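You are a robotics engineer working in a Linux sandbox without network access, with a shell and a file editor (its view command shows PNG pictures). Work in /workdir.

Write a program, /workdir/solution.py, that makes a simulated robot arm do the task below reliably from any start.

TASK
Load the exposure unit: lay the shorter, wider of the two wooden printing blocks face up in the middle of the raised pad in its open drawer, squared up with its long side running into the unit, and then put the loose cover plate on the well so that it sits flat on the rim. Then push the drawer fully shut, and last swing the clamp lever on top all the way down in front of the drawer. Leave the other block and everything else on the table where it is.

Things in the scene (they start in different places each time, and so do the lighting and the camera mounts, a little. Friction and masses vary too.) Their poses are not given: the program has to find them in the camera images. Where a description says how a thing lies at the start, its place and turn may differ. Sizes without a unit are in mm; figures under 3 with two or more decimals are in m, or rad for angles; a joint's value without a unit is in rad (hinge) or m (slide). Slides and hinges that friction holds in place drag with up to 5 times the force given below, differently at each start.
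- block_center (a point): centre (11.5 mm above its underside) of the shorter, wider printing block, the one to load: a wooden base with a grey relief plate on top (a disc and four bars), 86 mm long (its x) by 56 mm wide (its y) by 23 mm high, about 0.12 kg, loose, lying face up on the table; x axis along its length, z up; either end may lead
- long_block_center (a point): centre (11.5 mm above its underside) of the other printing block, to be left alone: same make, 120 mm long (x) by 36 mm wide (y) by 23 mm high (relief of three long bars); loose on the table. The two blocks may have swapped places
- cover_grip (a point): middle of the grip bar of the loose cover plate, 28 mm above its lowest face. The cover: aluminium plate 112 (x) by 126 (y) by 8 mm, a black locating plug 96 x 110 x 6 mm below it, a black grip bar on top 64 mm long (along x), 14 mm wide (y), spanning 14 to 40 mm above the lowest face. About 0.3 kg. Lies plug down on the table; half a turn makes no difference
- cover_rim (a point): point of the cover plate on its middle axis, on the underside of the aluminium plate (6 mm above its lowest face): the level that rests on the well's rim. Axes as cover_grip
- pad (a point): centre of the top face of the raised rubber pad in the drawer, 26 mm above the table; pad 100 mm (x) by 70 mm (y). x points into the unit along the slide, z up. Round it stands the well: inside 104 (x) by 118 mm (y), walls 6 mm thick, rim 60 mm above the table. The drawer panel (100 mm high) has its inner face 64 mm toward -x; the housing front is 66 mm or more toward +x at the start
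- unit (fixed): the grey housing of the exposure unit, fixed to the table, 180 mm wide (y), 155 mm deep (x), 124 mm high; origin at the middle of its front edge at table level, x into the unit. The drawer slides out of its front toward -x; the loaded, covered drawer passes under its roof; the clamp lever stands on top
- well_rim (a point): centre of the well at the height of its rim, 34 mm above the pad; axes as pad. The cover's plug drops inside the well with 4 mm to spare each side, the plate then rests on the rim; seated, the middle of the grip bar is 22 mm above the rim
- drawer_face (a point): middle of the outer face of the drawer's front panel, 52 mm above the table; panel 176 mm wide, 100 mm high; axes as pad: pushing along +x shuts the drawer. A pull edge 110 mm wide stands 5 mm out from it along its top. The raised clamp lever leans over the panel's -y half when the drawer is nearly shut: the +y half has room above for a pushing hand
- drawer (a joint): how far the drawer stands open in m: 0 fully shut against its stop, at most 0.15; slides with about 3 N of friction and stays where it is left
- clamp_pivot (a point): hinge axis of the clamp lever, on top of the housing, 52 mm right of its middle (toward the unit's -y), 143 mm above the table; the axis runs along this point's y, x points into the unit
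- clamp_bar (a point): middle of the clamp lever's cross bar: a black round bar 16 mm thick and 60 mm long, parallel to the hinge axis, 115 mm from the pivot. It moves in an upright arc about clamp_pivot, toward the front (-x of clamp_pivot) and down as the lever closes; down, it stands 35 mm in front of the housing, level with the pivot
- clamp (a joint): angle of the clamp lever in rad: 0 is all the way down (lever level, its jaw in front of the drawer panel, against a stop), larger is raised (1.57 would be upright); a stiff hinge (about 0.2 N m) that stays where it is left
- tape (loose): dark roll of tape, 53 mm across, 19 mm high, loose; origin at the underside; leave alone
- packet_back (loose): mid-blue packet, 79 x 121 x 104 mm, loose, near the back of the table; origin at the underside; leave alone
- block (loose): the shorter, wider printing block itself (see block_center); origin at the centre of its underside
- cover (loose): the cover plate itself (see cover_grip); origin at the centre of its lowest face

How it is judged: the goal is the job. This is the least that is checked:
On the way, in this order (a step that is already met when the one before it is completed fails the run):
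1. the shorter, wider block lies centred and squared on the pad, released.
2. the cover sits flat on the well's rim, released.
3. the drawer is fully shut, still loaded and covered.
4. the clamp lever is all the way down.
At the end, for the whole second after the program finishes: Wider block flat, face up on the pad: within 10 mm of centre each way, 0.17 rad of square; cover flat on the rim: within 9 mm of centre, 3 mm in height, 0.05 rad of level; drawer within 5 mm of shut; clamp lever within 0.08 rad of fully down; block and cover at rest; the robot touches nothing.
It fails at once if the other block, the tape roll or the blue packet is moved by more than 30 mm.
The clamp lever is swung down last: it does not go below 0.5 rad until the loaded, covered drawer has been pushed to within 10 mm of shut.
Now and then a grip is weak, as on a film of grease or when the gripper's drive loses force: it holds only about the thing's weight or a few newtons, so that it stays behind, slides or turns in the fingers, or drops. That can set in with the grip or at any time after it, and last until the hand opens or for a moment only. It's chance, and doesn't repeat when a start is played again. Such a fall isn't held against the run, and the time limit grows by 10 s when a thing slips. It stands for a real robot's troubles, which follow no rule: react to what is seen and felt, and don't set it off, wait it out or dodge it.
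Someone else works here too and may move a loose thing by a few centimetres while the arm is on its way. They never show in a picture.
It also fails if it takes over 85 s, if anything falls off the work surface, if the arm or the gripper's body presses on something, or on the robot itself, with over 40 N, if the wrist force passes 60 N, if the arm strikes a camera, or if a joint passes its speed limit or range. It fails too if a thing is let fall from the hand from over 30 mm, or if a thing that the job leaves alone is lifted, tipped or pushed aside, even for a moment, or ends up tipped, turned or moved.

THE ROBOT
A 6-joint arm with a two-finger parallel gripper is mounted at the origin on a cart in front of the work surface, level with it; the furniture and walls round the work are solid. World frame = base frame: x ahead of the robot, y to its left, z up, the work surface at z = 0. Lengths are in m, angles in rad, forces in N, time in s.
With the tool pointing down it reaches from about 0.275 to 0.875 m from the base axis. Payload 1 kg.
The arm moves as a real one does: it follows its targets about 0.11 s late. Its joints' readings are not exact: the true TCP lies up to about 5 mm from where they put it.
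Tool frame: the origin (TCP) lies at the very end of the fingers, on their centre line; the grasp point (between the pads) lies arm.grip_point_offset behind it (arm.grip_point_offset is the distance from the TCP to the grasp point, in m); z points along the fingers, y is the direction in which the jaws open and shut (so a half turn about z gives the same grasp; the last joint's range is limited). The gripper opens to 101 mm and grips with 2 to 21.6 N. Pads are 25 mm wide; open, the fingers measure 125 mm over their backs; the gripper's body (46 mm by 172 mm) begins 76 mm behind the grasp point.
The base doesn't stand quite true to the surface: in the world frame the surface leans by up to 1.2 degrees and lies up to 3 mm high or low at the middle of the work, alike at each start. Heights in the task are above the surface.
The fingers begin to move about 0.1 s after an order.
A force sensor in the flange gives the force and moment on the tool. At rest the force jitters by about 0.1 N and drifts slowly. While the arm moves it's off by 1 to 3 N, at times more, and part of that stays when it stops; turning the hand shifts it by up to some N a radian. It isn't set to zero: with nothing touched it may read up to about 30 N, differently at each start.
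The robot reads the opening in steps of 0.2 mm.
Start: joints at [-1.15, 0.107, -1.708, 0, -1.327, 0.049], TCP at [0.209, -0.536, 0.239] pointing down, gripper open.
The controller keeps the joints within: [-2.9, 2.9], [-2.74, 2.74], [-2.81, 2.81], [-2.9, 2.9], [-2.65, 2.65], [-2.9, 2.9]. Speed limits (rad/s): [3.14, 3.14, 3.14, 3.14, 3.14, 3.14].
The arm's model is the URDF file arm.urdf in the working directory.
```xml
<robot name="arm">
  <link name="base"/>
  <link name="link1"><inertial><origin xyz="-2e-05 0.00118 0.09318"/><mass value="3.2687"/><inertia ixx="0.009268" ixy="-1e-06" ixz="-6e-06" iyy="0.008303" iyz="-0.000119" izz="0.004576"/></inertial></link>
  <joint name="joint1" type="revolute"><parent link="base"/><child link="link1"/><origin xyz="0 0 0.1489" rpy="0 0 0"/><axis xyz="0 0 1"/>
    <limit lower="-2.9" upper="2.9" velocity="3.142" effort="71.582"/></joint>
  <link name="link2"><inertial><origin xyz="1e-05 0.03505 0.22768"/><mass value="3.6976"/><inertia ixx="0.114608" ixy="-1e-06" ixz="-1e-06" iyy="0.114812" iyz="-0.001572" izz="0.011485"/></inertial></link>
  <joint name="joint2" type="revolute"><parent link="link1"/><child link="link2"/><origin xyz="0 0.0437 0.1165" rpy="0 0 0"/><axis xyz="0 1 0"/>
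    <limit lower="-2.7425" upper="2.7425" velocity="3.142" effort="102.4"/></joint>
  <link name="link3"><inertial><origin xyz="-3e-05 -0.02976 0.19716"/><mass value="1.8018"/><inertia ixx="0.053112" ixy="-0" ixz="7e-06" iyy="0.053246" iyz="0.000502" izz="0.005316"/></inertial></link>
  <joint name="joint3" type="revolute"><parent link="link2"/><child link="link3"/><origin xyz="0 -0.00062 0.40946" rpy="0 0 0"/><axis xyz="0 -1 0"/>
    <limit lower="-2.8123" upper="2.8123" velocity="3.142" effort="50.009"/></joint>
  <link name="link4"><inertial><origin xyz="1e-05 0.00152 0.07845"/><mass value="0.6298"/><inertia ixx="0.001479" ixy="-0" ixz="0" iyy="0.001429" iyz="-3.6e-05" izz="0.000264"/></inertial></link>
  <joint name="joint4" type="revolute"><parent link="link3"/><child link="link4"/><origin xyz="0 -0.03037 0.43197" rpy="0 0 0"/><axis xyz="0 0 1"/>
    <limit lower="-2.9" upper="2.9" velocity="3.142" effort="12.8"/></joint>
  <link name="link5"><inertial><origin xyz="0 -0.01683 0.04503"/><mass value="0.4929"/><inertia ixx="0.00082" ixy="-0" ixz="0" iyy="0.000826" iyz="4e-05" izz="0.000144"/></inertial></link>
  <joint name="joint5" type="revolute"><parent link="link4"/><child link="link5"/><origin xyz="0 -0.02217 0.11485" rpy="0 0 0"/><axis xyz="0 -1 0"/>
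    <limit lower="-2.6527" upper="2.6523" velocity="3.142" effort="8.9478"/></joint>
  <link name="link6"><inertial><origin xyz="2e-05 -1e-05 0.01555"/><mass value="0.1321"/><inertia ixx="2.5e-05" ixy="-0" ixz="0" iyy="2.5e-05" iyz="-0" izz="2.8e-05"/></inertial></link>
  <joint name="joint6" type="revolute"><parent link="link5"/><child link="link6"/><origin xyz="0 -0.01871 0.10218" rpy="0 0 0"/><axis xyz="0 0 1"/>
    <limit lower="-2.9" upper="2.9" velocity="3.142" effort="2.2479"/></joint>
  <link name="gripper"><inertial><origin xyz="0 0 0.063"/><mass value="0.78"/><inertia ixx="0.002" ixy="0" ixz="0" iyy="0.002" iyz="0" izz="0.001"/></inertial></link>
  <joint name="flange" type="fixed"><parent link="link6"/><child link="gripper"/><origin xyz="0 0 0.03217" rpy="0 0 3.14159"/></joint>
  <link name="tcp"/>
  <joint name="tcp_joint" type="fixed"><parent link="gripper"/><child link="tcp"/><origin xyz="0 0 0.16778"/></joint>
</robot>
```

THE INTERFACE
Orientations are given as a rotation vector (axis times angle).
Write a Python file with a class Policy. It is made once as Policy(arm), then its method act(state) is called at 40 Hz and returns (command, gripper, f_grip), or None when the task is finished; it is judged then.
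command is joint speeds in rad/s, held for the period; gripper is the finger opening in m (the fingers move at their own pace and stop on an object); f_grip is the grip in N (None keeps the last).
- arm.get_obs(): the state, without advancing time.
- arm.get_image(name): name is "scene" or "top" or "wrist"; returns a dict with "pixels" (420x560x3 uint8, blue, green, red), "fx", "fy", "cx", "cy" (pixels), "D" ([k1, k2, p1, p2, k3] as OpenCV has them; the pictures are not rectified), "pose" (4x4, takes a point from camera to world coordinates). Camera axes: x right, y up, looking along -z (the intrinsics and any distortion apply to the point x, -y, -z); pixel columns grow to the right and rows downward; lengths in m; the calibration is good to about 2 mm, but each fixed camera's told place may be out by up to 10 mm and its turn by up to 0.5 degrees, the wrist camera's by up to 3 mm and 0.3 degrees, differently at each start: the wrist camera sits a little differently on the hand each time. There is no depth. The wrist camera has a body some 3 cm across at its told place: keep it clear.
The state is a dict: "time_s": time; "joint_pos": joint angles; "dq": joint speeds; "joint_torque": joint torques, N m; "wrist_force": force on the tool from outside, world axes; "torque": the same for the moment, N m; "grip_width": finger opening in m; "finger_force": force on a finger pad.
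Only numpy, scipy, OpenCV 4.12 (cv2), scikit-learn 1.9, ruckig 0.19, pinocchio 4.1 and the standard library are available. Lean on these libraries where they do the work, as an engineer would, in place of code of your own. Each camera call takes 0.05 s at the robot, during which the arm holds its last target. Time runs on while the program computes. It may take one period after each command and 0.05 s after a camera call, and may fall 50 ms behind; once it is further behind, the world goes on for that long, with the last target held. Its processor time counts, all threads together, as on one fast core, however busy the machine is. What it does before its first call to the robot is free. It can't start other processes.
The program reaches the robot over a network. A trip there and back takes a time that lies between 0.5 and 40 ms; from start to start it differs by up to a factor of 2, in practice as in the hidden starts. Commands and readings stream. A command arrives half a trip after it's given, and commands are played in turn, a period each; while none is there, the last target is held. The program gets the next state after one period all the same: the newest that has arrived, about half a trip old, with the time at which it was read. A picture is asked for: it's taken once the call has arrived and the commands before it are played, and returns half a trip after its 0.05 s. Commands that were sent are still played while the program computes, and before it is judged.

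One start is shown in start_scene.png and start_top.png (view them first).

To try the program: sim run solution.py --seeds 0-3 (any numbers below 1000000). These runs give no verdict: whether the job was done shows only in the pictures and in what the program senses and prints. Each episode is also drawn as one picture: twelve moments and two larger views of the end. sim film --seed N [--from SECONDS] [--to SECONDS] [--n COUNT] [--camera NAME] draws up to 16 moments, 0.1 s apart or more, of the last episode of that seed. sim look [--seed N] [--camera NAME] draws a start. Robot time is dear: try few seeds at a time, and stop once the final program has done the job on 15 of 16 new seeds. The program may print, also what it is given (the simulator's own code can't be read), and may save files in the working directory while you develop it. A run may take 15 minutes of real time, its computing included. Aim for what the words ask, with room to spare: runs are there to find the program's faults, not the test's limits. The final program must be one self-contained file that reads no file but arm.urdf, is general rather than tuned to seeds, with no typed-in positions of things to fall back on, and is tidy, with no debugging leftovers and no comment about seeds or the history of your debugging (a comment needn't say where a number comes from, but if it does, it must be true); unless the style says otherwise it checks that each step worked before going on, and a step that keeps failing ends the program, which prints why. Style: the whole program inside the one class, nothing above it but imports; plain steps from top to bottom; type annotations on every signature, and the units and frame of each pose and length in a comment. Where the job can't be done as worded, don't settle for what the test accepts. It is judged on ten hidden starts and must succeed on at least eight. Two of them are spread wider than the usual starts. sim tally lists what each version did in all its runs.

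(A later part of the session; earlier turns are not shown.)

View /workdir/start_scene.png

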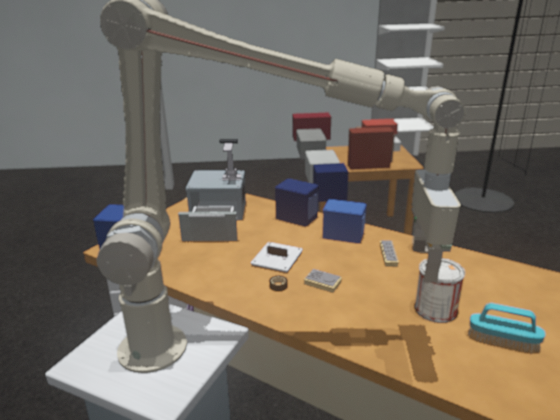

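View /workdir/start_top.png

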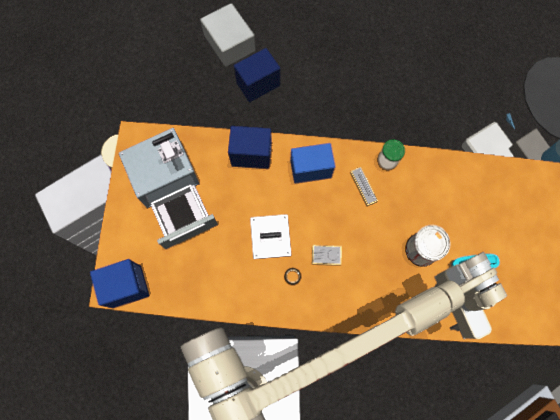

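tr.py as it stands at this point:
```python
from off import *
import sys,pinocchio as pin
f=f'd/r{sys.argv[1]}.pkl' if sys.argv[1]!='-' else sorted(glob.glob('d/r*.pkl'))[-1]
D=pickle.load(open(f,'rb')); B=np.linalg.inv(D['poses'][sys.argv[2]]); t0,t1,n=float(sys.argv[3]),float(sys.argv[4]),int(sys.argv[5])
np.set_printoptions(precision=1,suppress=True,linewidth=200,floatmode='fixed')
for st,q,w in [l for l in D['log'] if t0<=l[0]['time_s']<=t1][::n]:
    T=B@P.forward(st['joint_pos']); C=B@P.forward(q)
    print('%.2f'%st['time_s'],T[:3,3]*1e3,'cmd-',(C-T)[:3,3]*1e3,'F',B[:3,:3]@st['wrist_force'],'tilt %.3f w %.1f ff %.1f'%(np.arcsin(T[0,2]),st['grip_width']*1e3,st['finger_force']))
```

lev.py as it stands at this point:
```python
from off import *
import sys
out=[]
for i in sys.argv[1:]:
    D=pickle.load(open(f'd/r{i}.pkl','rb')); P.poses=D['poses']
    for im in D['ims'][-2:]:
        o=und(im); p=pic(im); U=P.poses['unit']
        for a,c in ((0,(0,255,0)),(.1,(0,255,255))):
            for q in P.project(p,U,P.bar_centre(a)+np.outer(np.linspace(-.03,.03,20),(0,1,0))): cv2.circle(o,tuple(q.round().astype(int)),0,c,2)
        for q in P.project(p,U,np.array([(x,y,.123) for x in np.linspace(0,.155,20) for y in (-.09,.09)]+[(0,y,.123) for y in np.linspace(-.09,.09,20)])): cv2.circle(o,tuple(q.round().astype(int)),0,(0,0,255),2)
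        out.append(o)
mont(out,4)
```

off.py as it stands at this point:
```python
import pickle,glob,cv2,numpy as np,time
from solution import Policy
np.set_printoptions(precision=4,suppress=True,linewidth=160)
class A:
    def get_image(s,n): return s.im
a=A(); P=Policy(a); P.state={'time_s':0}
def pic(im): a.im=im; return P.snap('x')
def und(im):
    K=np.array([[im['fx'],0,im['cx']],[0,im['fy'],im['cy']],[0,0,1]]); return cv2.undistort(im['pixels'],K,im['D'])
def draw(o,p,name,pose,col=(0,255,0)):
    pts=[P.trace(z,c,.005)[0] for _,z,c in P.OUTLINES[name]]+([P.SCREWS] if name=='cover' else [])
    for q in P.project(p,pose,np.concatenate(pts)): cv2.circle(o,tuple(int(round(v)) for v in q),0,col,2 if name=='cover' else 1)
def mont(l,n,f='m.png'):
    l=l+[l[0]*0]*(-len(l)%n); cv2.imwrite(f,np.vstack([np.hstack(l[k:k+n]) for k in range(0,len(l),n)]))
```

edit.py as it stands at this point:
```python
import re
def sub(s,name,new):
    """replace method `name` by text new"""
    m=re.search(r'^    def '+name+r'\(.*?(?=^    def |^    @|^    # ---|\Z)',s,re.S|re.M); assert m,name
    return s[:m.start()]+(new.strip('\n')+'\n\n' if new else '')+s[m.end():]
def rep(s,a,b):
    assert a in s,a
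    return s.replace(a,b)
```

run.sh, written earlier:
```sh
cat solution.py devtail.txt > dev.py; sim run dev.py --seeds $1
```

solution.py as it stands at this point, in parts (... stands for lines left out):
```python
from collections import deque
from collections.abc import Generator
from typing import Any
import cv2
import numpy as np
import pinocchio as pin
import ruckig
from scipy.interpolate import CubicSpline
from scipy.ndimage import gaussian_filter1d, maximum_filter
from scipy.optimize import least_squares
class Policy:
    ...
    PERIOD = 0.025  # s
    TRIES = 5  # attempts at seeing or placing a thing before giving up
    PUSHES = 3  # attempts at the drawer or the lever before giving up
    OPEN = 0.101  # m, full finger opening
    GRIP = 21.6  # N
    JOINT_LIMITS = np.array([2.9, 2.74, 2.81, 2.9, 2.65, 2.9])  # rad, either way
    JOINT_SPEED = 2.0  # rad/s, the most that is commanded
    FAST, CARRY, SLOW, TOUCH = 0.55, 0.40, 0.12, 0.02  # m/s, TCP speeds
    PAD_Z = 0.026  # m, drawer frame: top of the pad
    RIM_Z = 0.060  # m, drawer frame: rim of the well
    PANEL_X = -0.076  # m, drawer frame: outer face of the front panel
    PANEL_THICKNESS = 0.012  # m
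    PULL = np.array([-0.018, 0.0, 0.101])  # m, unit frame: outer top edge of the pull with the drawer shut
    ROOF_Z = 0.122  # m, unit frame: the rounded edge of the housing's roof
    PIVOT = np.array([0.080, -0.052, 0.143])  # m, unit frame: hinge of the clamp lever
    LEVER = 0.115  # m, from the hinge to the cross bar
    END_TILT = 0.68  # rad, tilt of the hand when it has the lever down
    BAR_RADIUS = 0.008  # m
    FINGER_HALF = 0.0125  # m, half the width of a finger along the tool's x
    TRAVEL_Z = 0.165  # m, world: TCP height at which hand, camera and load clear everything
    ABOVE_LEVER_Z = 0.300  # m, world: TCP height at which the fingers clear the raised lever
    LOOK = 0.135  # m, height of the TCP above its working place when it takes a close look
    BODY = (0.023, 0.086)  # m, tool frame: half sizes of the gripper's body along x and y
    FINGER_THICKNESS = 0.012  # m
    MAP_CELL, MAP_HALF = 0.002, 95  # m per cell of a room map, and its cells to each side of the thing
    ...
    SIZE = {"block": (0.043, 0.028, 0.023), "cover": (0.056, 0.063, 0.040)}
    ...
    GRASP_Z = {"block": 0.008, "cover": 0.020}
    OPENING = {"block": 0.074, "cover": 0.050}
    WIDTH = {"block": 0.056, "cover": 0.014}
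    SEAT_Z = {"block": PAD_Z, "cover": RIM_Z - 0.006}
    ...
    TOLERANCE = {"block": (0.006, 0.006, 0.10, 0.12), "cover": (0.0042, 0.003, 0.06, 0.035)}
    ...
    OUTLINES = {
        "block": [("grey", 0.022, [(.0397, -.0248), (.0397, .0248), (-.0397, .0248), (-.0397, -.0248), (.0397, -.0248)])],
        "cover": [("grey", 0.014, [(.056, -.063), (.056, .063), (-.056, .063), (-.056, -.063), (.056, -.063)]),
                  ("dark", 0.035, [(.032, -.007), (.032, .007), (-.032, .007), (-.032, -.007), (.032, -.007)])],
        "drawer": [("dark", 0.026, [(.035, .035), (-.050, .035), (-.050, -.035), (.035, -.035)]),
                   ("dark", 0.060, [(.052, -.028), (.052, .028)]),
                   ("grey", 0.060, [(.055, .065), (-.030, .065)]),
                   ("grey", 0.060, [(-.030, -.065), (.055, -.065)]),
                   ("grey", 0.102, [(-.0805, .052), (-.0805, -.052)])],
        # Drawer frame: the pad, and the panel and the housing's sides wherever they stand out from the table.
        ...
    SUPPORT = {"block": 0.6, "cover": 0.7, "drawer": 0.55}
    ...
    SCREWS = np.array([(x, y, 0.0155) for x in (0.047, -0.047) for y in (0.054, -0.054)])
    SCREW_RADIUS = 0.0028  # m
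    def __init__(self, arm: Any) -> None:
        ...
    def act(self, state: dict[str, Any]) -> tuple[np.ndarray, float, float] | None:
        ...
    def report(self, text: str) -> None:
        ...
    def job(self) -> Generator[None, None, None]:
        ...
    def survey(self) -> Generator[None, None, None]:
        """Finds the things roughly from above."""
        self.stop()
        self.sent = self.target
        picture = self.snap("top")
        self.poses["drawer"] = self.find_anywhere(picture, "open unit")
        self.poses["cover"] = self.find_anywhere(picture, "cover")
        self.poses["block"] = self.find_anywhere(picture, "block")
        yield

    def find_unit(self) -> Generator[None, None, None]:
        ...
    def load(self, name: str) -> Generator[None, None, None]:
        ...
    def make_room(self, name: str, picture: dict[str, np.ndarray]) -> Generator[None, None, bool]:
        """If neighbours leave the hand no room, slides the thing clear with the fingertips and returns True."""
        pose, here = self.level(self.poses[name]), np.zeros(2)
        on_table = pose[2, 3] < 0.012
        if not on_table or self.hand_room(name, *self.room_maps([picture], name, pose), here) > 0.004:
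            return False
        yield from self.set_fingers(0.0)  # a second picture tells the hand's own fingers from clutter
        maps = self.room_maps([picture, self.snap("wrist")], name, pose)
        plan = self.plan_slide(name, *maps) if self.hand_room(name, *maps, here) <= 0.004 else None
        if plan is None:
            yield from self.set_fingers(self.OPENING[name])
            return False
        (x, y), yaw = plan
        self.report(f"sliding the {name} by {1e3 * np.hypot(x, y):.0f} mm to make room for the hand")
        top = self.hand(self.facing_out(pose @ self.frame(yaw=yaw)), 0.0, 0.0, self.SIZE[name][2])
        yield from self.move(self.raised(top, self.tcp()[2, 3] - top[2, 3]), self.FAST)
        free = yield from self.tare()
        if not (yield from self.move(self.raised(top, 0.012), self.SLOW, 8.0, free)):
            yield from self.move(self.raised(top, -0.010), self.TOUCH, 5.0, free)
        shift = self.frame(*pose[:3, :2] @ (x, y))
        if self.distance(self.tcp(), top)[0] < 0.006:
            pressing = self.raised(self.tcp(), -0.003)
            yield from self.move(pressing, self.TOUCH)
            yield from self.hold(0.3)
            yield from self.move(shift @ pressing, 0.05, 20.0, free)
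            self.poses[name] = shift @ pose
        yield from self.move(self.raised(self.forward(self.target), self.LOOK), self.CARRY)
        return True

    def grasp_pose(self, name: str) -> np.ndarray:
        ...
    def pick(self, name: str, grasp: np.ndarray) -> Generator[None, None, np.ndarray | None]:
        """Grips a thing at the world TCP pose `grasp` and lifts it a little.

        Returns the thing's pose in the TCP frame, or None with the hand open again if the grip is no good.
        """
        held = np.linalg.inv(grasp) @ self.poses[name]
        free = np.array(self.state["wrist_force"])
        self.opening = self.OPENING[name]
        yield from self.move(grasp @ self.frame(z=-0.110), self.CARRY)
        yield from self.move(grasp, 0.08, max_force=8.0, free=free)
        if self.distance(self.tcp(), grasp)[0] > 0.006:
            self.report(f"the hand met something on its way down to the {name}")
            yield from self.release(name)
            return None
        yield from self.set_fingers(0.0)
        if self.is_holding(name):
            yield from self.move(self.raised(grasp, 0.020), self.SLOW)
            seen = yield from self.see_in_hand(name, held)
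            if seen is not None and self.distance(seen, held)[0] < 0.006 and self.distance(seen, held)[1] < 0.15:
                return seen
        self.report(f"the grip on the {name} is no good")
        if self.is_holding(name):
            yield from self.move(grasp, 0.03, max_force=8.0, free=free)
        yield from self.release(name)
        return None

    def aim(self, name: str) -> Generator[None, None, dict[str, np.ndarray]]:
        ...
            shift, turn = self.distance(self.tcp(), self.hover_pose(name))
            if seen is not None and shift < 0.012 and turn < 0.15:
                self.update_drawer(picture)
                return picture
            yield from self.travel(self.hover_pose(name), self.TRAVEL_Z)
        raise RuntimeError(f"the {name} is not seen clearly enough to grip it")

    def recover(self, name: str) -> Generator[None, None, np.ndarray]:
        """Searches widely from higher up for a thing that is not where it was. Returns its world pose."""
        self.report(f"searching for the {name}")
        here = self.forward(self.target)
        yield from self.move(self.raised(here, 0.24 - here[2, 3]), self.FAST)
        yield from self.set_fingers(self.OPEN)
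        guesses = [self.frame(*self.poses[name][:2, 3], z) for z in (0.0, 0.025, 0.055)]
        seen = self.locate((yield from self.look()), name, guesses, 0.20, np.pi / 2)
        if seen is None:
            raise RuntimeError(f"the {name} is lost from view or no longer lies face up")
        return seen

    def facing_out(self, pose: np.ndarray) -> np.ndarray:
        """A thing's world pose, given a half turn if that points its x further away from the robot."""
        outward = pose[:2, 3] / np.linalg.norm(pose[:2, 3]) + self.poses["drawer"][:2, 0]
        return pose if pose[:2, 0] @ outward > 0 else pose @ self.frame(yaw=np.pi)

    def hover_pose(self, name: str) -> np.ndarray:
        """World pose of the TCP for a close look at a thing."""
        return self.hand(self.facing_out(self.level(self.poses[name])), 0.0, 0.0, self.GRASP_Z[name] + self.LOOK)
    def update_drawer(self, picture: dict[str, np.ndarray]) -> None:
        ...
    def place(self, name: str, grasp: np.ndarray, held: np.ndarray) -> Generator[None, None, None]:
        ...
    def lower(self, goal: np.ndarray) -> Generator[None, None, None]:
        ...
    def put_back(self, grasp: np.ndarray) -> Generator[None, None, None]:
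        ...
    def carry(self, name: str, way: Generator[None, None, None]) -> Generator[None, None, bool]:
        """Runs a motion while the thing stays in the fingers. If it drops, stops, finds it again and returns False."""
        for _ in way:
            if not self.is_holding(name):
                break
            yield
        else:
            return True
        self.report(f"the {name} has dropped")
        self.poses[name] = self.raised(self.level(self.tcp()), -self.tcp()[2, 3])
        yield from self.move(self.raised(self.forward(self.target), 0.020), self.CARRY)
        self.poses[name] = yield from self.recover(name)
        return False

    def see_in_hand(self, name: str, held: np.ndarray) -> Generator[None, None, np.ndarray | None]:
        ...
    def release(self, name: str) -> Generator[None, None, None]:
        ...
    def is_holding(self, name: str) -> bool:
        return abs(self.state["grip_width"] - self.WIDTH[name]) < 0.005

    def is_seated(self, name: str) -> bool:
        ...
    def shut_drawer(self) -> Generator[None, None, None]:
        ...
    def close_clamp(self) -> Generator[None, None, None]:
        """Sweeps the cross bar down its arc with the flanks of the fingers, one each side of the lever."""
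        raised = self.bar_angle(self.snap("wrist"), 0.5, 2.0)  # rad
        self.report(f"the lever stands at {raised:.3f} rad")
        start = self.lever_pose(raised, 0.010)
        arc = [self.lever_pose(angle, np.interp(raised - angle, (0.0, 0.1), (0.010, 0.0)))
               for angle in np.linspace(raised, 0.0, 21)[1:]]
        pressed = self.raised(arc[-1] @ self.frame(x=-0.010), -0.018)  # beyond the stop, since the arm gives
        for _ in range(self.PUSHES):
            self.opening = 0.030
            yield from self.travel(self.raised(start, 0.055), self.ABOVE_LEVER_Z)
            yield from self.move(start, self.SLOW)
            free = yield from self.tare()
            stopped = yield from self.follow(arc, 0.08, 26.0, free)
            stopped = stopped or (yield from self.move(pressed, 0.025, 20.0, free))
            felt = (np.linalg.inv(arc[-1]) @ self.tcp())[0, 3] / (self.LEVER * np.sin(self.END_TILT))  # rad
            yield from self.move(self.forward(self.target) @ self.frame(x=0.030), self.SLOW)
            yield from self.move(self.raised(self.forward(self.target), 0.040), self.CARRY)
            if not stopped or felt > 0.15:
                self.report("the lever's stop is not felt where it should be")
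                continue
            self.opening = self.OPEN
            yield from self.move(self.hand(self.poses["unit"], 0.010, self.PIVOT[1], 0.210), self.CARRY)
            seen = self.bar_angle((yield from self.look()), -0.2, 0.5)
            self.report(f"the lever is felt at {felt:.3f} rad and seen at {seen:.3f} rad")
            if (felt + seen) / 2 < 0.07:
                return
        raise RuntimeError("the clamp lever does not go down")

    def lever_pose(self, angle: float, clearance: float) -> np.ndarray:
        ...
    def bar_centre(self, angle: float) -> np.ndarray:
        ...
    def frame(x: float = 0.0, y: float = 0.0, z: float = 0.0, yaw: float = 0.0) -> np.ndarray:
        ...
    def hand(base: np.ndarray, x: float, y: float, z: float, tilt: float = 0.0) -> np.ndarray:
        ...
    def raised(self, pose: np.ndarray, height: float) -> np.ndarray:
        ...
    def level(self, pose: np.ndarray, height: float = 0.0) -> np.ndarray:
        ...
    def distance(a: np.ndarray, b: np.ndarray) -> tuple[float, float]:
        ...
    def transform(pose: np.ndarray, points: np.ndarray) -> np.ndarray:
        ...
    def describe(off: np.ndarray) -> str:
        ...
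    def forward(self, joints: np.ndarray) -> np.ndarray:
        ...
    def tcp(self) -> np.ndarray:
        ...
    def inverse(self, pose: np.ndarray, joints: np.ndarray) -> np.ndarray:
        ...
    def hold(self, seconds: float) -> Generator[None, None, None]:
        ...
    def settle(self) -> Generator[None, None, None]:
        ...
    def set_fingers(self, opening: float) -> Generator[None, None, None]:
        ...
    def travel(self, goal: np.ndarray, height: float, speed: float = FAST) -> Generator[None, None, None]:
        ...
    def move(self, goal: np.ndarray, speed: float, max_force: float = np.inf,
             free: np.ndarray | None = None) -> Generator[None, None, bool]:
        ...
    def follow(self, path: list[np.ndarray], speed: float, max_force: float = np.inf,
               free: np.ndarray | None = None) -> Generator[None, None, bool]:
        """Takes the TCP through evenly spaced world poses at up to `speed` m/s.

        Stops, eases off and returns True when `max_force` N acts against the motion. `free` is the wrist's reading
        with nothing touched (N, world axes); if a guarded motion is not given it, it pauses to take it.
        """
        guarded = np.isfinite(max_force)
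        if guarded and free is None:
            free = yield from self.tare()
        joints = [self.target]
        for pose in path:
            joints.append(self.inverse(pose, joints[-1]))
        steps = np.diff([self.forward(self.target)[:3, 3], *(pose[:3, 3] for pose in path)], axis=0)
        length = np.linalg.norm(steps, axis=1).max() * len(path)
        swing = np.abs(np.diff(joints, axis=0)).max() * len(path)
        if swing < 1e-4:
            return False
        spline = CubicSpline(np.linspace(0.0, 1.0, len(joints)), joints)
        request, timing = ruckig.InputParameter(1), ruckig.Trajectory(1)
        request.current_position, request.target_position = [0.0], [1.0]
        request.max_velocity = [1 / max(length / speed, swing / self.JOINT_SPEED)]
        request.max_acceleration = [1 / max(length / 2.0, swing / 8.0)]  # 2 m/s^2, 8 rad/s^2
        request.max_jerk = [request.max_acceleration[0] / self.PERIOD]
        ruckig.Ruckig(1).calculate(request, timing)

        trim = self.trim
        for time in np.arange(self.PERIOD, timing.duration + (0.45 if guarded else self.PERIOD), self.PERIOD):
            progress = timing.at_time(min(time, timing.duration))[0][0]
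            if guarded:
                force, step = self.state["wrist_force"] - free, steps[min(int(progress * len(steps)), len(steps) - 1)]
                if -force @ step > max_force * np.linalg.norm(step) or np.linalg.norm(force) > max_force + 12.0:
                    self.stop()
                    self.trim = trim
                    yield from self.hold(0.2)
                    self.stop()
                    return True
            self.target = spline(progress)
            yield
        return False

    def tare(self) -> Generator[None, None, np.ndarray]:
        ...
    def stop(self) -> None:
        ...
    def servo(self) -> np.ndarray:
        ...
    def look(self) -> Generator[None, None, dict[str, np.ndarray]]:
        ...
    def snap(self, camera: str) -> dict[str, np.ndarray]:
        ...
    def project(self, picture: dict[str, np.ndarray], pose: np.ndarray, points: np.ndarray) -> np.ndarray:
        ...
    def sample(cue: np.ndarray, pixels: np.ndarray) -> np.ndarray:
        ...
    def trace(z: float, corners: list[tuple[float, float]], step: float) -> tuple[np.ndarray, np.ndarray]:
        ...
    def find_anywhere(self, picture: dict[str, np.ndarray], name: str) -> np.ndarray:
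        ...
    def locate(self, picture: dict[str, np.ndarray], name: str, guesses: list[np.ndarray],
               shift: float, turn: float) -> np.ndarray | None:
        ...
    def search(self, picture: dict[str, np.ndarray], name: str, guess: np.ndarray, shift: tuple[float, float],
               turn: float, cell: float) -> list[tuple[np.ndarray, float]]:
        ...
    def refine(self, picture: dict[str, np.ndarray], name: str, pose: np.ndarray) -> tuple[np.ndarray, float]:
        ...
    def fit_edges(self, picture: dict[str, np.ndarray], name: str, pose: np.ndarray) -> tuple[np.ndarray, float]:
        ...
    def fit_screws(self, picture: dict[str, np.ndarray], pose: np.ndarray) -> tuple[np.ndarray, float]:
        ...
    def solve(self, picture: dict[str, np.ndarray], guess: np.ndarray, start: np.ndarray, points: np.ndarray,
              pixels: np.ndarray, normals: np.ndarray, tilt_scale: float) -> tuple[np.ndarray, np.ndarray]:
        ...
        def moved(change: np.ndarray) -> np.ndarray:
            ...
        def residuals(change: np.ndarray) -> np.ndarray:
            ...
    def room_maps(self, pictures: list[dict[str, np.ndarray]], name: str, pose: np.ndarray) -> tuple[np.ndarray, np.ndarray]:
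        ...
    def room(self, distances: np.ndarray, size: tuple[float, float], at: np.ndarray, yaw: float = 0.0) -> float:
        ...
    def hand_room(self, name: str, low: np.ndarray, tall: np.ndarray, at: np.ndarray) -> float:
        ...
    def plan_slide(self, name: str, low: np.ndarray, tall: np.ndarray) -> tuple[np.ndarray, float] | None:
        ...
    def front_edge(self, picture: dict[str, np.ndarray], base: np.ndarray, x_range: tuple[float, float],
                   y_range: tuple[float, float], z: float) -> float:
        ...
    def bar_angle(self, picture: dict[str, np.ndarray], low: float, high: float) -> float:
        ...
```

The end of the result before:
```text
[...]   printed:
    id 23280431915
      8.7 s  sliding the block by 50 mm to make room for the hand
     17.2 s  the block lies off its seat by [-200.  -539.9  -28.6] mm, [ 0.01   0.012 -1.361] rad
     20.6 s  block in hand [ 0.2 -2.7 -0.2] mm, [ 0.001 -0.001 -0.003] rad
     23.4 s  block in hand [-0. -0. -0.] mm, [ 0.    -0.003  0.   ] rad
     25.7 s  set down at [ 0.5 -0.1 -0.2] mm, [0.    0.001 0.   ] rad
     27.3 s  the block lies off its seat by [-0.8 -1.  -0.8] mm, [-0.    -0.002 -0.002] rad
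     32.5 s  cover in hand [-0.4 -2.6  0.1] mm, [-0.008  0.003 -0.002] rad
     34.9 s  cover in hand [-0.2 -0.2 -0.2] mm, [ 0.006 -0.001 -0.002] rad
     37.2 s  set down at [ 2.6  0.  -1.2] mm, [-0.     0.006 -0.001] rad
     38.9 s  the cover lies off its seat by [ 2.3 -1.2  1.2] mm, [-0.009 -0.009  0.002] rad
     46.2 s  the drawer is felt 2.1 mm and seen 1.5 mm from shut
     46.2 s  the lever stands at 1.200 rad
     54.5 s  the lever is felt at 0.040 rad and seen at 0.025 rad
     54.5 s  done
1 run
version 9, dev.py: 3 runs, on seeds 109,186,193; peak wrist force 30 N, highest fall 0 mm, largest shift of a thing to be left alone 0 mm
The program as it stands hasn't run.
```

```bash
cd /workdir; python tr.py 23280187754 drawer 9 16 8; python lev.py 23280187754 23280393739 23280431915 22999006740; python - <<'E'
from off import *
for i in '23280187754 23280393739 23280431915 22999006740'.split():
    D=pickle.load(open(f'd/r{i}.pkl','rb')); P.poses=D['poses']; p=pic(D['ims'][-1]); U=P.poses['unit']
    o=[P.bar_angle(p,-.2,.5)]
    for dz in (-.006,-.003,.003,.006): P.poses['unit']=P.raised(U,dz); o.append(P.bar_angle(p,-.2,.5))
    print(np.array(o))
E
```

View /workdir/m.png

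```text
9.00 [ -61.9 -380.6  141.0] cmd- [-0.1 -0.1  0.5] F [ 0.5 -9.6 -4.8] tilt -0.001 w 0.4 ff 0.0
9.20 [ -61.7 -380.7  141.9] cmd- [ -0.3  -0.0 -13.4] F [ 0.6 -9.9 -4.6] tilt 0.001 w 0.4 ff 0.0
9.40 [ -61.0 -381.4  137.1] cmd- [ -1.0   0.6 -32.6] F [  0.7 -10.4  -4.0] tilt 0.003 w 0.4 ff 0.0
9.60 [ -62.3 -380.1  114.1] cmd- [  0.3  -0.7 -33.6] F [-0.6 -9.8 -4.2] tilt -0.002 w 0.4 ff 0.0
9.80 [ -62.1 -380.4   91.0] cmd- [  0.1  -0.4 -34.5] F [-0.3 -9.0 -4.0] tilt -0.001 w 0.4 ff 0.0
10.00 [ -61.7 -381.2   68.6] cmd- [ -0.2   0.4 -33.8] F [ 1.3 -9.7 -5.0] tilt 0.000 w 0.4 ff 0.0
10.20 [ -62.5 -380.5   45.7] cmd- [  0.5  -0.2 -11.2] F [ 1.1 -9.2 -4.9] tilt -0.001 w 0.4 ff 0.0
10.40 [ -62.1 -381.0   36.6] cmd- [ 0.2  0.2 -2.1] F [  0.6 -10.2  -4.4] tilt -0.000 w 0.4 ff 0.0
10.60 [ -61.4 -381.7   36.7] cmd- [-0.6  0.9 -4.3] F [ 0.4 -9.6 -4.4] tilt 0.002 w 0.4 ff 0.0
10.80 [ -62.1 -381.1   33.8] cmd- [ 0.1  0.3 -5.5] F [ 0.6 -9.6 -4.7] tilt 0.000 w 0.4 ff 0.0
11.00 [ -62.2 -380.5   29.8] cmd- [ 0.2 -0.2 -5.4] F [ -0.1 -10.2  -5.5] tilt -0.001 w 0.4 ff 0.0
11.20 [ -61.9 -380.4   26.0] cmd- [-0.1 -0.3 -5.7] F [  0.3 -10.1  -3.9] tilt -0.000 w 0.4 ff 0.0
11.40 [ -61.8 -380.5   22.3] cmd- [-0.2 -0.2 -5.9] F [ 0.9 -9.3 -4.1] tilt 0.000 w 0.4 ff 0.0
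11.60 [ -61.0 -381.2   21.5] cmd- [0.0 0.0 0.0] F [-1.5 -8.4  1.6] tilt 0.001 w 0.4 ff 3.3
11.80 [ -61.1 -381.2   21.6] cmd- [-0.0  0.0 -0.2] F [-0.2 -9.6 -2.6] tilt 0.001 w 0.4 ff 0.9
12.00 [ -61.1 -381.2   21.6] cmd- [-0.0  0.0 -3.0] F [  0.1 -10.2  -2.8] tilt 0.001 w 0.4 ff 0.7
12.20 [ -61.0 -381.2   21.6] cmd- [-0.0  0.0 -3.0] F [-0.5 -8.7 -0.8] tilt 0.001 w 0.4 ff 1.7
12.40 [ -60.2 -382.1   21.5] cmd- [-5.7  1.9 -3.0] F [-0.6 -8.4  2.8] tilt 0.003 w 0.4 ff 3.4
12.60 [ -60.2 -382.1   21.5] cmd- [-15.5   3.9  -2.9] F [-0.5 -8.1  4.1] tilt 0.007 w 0.4 ff 4.1
12.80 [ -65.5 -382.1   21.5] cmd- [-20.0   5.9  -2.9] F [  2.6 -10.0   2.0] tilt 0.013 w 0.4 ff 3.5
13.00 [ -77.4 -379.9   21.2] cmd- [-18.0   5.8  -2.7] F [  3.0 -10.9   3.7] tilt 0.009 w 0.4 ff 4.0
13.20 [ -88.2 -377.3   21.1] cmd- [-17.0   5.2  -2.5] F [  3.9 -11.1   4.2] tilt 0.007 w 0.4 ff 4.5
13.40 [ -98.4 -374.8   20.9] cmd- [-16.6   4.7  -2.3] F [  3.0 -10.1   5.4] tilt 0.006 w 0.4 ff 5.0
13.60 [-108.3 -372.5   20.7] cmd- [-11.5   3.5  -2.1] F [  3.2 -10.6   6.5] tilt 0.005 w 0.4 ff 5.4
13.80 [-115.9 -370.9   20.6] cmd- [-3.9  1.8 -2.0] F [  4.1 -10.2   6.9] tilt 0.005 w 0.4 ff 5.9
14.00 [-117.7 -370.5   20.6] cmd- [-2.1  1.5 -0.5] F [  3.5 -10.6   8.2] tilt 0.005 w 0.4 ff 6.4
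14.20 [-119.6 -369.8   20.6] cmd- [-0.3  0.7 53.0] F [  4.2 -11.7   5.2] tilt 0.002 w 0.4 ff 5.0
14.40 [-135.6 -354.7   29.8] cmd- [ 15.8 -14.3 113.8] F [ 1.2 -8.8 -7.4] tilt -0.034 w 0.4 ff 0.0
14.60 [-126.4 -364.2  101.8] cmd- [ 6.6 -4.9 51.6] F [  1.6 -11.1  -4.7] tilt -0.014 w 0.4 ff 0.0
14.80 [-124.4 -366.1  141.7] cmd- [ 4.5 -2.9 10.0] F [ 0.5 -9.9 -3.2] tilt -0.008 w 14.9 ff 0.0
15.00 [-123.7 -366.4  145.8] cmd- [ 3.5 -2.4  3.1] F [  1.5 -11.8  -3.6] tilt -0.007 w 43.1 ff 0.0
15.20 [-123.2 -367.0  145.1] cmd- [ 2.7 -1.8  0.9] F [  3.3 -13.2  -6.2] tilt -0.006 w 71.7 ff 0.0
15.40 [-123.4 -366.8  142.2] cmd- [ 2.7 -1.8  1.2] F [  5.0 -14.3  -4.6] tilt -0.007 w 98.1 ff 0.0
15.60 [-123.6 -366.6  139.5] cmd- [ 2.8 -2.0  3.0] F [  8.4 -16.1  -3.5] tilt -0.007 w 100.8 ff 0.0
15.80 [-123.7 -366.5  137.8] cmd- [ 2.9 -2.1  4.7] F [  9.6 -14.5  -3.6] tilt -0.007 w 100.8 ff 0.0
16.00 [-123.5 -366.7  137.8] cmd- [ 2.8 -1.9  4.7] F [ 10.1 -14.1  -4.5] tilt -0.007 w 100.8 ff 0.0
[ 0.025  0.085  0.055  0.    -0.025]
[ 0.025  0.085  0.055  0.    -0.025]
[ 0.025  0.08   0.05  -0.005 -0.03 ]
[ 0.025  0.08   0.05  -0.005 -0.03 ]
```

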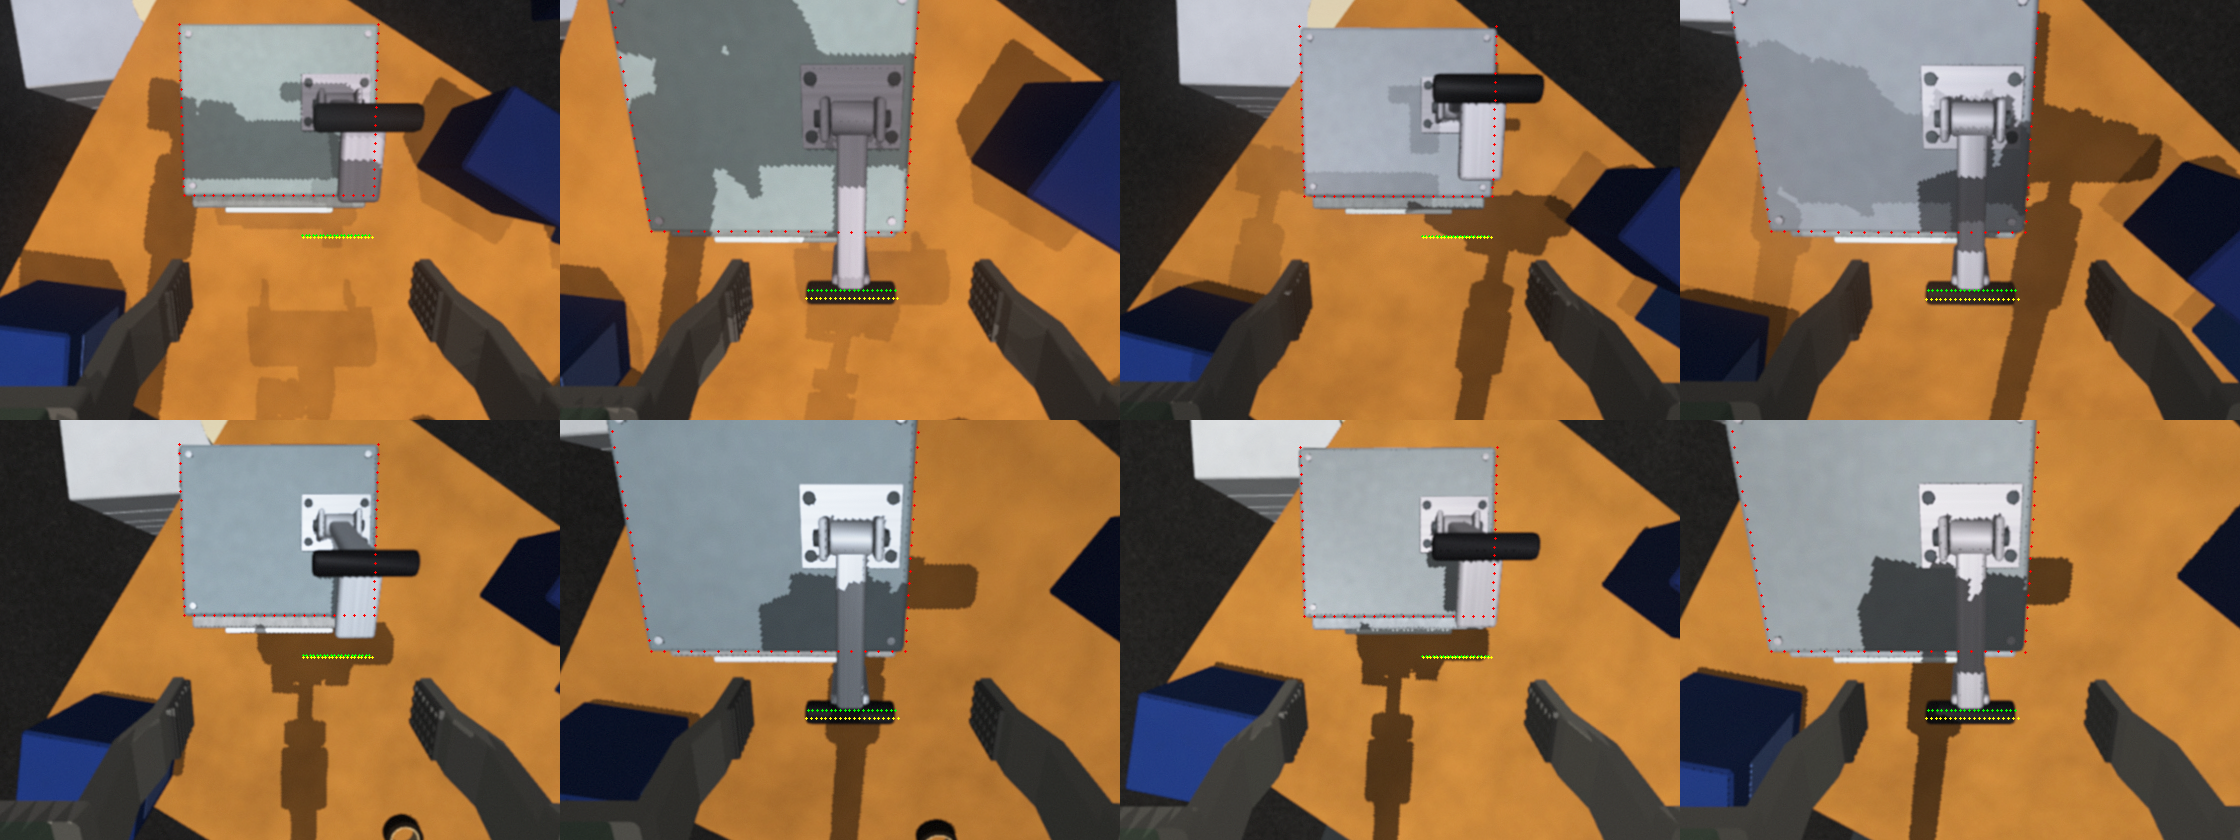

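```bash
cd /workdir; python - <<'E'
from edit import *
s=open('solution.py').read()
s=rep(s,'''                    self.stop()
                    self.trim = trim
                    yield from self.hold(0.2)
                    self.stop()
''','''                    yield from self.ease_off(trim)
''')
s=rep(s,'''    def tare(''','''    def ease_off(self, trim: np.ndarray) -> Generator[None, None, None]:
        """Stops pressing on something, going back to the joint trim (rad) from before the contact."""
        self.stop()
        self.trim = trim
        yield from self.hold(0.2)
        self.stop()

    def tare(''')
s=rep(s,'''            pressing = self.raised(self.tcp(), -0.003)
''','''            pressing, trim = self.raised(self.tcp(), -0.003), self.trim
''')
s=rep(s,'''            self.poses[name] = shift @ pose
''','''            yield from self.ease_off(trim)
            self.poses[name] = shift @ pose
''')
s=rep(s,'if (felt + seen) / 2 < 0.07:','if seen < 0.07:')
s=rep(s,'return abs(self.state["grip_width"] - self.WIDTH[name]) < 0.005','return -0.008 < self.state["grip_width"] - self.WIDTH[name] < 0.005')
s=rep(s,'''        self.poses[name] = self.raised(self.level(self.tcp()), -self.tcp()[2, 3])
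        yield from self.move(self.raised(self.forward(self.target), 0.020), self.CARRY)
''','''        self.opening = self.OPENING[name]
        self.poses[name] = self.level(self.tcp())
''')
s=sub(s,'recover','''
    def recover(self, name: str) -> Generator[None, None, np.ndarray]:
        """Searches widely from higher up for a thing that is not where it was. Returns its world pose."""
        self.report(f"searching for the {name}")
        below = self.level(self.forward(self.target))
        below[2, 3] = 0.0
        guesses = [self.frame(*self.poses[name][:2, 3], z) for z in (0.0, 0.025, 0.055)]
        for x, y, z in ((0.0, 0.0, 0.24), (0.0, 0.0, 0.32), (-0.05, 0.07, 0.32), (-0.05, -0.07, 0.32)):  # m, from `below`
            yield from self.move(self.hand(below, x, y, z), self.FAST)
            self.opening = self.OPEN
            seen = self.locate((yield from self.look()), name, guesses, 0.22, np.pi / 2)
            if seen is not None:
                return seen
        raise RuntimeError(f"the {name} is lost from view or no longer lies face up")
''')
open('solution.py','w').write(s)
E
sh run.sh 200-209 > log; grep -v "drawn\|in hand\|set down\|stands at\|printed" log | cut -c1-220
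```

```text
seed 200: ran (45.66 s, 0.38 s of it while the program computed)
  peaks (forces smoothed over 0.04 s; joint_speed as a share of its limit): {'wrist_N': 31.57, 'joint_speed': 0.63}
    id 23455061670
     16.9 s  the block lies off its seat by [-2.7 -0.1 -0.6] mm, [ 0.     0.007 -0.004] rad
     28.2 s  the cover lies off its seat by [ 1.  -0.1  1.4] mm, [ 0.003 -0.014 -0.001] rad
     35.5 s  the drawer is felt 1.6 mm and seen 1.6 mm from shut
     44.3 s  the lever is felt at 0.012 rad and seen at 0.035 rad
     44.3 s  done
seed 201: ran (45.4 s, 0.45 s of it while the program computed)
  peaks (forces smoothed over 0.04 s; joint_speed as a share of its limit): {'wrist_N': 32.2, 'joint_speed': 0.55}
    id 23455062407
     17.1 s  the block lies off its seat by [-1.2 -1.1  0.3] mm, [-0.     0.001 -0.003] rad
     28.1 s  the cover lies off its seat by [ 1.6 -1.5  1.2] mm, [-0.007 -0.012 -0.002] rad
     35.4 s  the drawer is felt 0.7 mm and seen 1.1 mm from shut
     44.0 s  the lever is felt at 0.026 rad and seen at 0.030 rad
     44.0 s  done
seed 202: ran (45.47 s, 0.36 s of it while the program computed)
  peaks (forces smoothed over 0.04 s; joint_speed as a share of its limit): {'wrist_N': 32.61, 'joint_speed': 0.59}
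    id 23454864570
     17.1 s  the block lies off its seat by [-2.3 -0.1 -0.2] mm, [-0.001 -0.003 -0.001] rad
     28.1 s  the cover lies off its seat by [ 0.4 -1.4  0.7] mm, [-0.009 -0.011  0.001] rad
     35.6 s  the drawer is felt -1.1 mm and seen 1.9 mm from shut
     44.1 s  the lever is felt at 0.035 rad and seen at 0.025 rad
     44.1 s  done
seed 203: ran (46.63 s, 0.4 s of it while the program computed)
  peaks (forces smoothed over 0.04 s; joint_speed as a share of its limit): {'wrist_N': 28.26, 'joint_speed': 0.51}; upsets: ['block was moved 23 mm at 5.4 s']
    id 23455148749
     17.3 s  the block lies off its seat by [-2.3 -0.5 -2.1] mm, [ 0.     0.001 -0.001] rad
     29.1 s  the cover lies off its seat by [ 0.6 -0.7  0.1] mm, [-0.002 -0.018  0.001] rad
     36.5 s  the drawer is felt 0.2 mm and seen 0.6 mm from shut
     45.3 s  the lever is felt at 0.030 rad and seen at 0.015 rad
     45.3 s  done
seed 204: ran (45.27 s, 0.27 s of it while the program computed)
  peaks (forces smoothed over 0.04 s; joint_speed as a share of its limit): {'wrist_N': 34.53, 'joint_speed': 0.53}
    id 23541927837
     17.3 s  the block lies off its seat by [-1.5 -0.5 -0.3] mm, [0.001 0.005 0.001] rad
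     28.4 s  the cover lies off its seat by [ 1.7 -1.2  0.1] mm, [-0.003 -0.008 -0.   ] rad
     35.6 s  the drawer is felt 0.2 mm and seen 1.8 mm from shut
     43.9 s  the lever is felt at 0.017 rad and seen at 0.025 rad
     43.9 s  done
seed 205: ran (44.82 s, 0.31 s of it while the program computed)
  peaks (forces smoothed over 0.04 s; joint_speed as a share of its limit): {'wrist_N': 32.98, 'joint_speed': 0.46}; upsets: ['block was moved 21 mm at 5.1 s']
    id 23545512369
     16.9 s  the block lies off its seat by [-1.5 -0.6 -2. ] mm, [-0.001 -0.001 -0.002] rad
     28.0 s  the cover lies off its seat by [ 0.1 -0.9  0.5] mm, [-0.002 -0.007  0.001] rad
     35.0 s  the drawer is felt 3.2 mm and seen 2.3 mm from shut
     43.5 s  the lever is felt at -0.024 rad and seen at 0.015 rad
     43.5 s  done
seed 206: ran (45.13 s, 0.3 s of it while the program computed)
  peaks (forces smoothed over 0.04 s; joint_speed as a share of its limit): {'wrist_N': 32.23, 'joint_speed': 0.5}; upsets: ['block was moved 22 mm at 5.9 s']
    id 23548796603
     17.4 s  the block lies off its seat by [-1.3 -0.6 -3.4] mm, [-0.     0.001 -0.003] rad
     28.2 s  the cover lies off its seat by [ 1.4 -1.3 -0. ] mm, [-0.001 -0.012 -0.001] rad
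     35.5 s  the drawer is felt 1.4 mm and seen 1.0 mm from shut
     43.8 s  the lever is felt at 0.005 rad and seen at 0.020 rad
     43.8 s  done
seed 207: ran (46.13 s, 0.33 s of it while the program computed)
  peaks (forces smoothed over 0.04 s; joint_speed as a share of its limit): {'wrist_N': 29.73, 'joint_speed': 0.51}; upsets: ['block was moved 16 mm at 5.5 s']
    id 23549974564
     17.3 s  the block lies off its seat by [-2.4  0.3 -0.5] mm, [ 0.002 -0.004 -0.001] rad
     28.4 s  the cover lies off its seat by [ 0.3 -0.5  0.3] mm, [ 0.002 -0.01  -0.003] rad
     35.8 s  the drawer is felt 3.3 mm and seen 1.4 mm from shut
     44.8 s  the lever is felt at -0.009 rad and seen at 0.015 rad
     44.8 s  done
seed 208: ran (45.09 s, 0.25 s of it while the program computed)
  peaks (forces smoothed over 0.04 s; joint_speed as a share of its limit): {'wrist_N': 33.52, 'joint_speed': 0.48}
    id 23637593702
     16.1 s  the block lies off its seat by [-1.6 -0.7 -0.5] mm, [-0.    -0.01   0.001] rad
     27.4 s  the cover lies off its seat by [-0.1 -0.8  0.5] mm, [-0.006 -0.012 -0.001] rad
     34.8 s  the drawer is felt 2.7 mm and seen 1.7 mm from shut
     43.7 s  the lever is felt at 0.018 rad and seen at 0.025 rad
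     43.7 s  done
seed 209: ran (45.46 s, 0.33 s of it while the program computed)
  peaks (forces smoothed over 0.04 s; joint_speed as a share of its limit): {'wrist_N': 33.29, 'joint_speed': 0.61}
    id 23641319525
     16.7 s  the block lies off its seat by [-1.4 -0.3 -3.3] mm, [-0.001 -0.002 -0.002] rad
     27.8 s  the cover lies off its seat by [ 1.5 -0.8  0.7] mm, [-0.004 -0.012 -0.001] rad
     34.9 s  the drawer is felt 1.1 mm and seen 1.5 mm from shut
     44.1 s  the lever is felt at -0.004 rad and seen at 0.025 rad
     44.1 s  done
10 run
```

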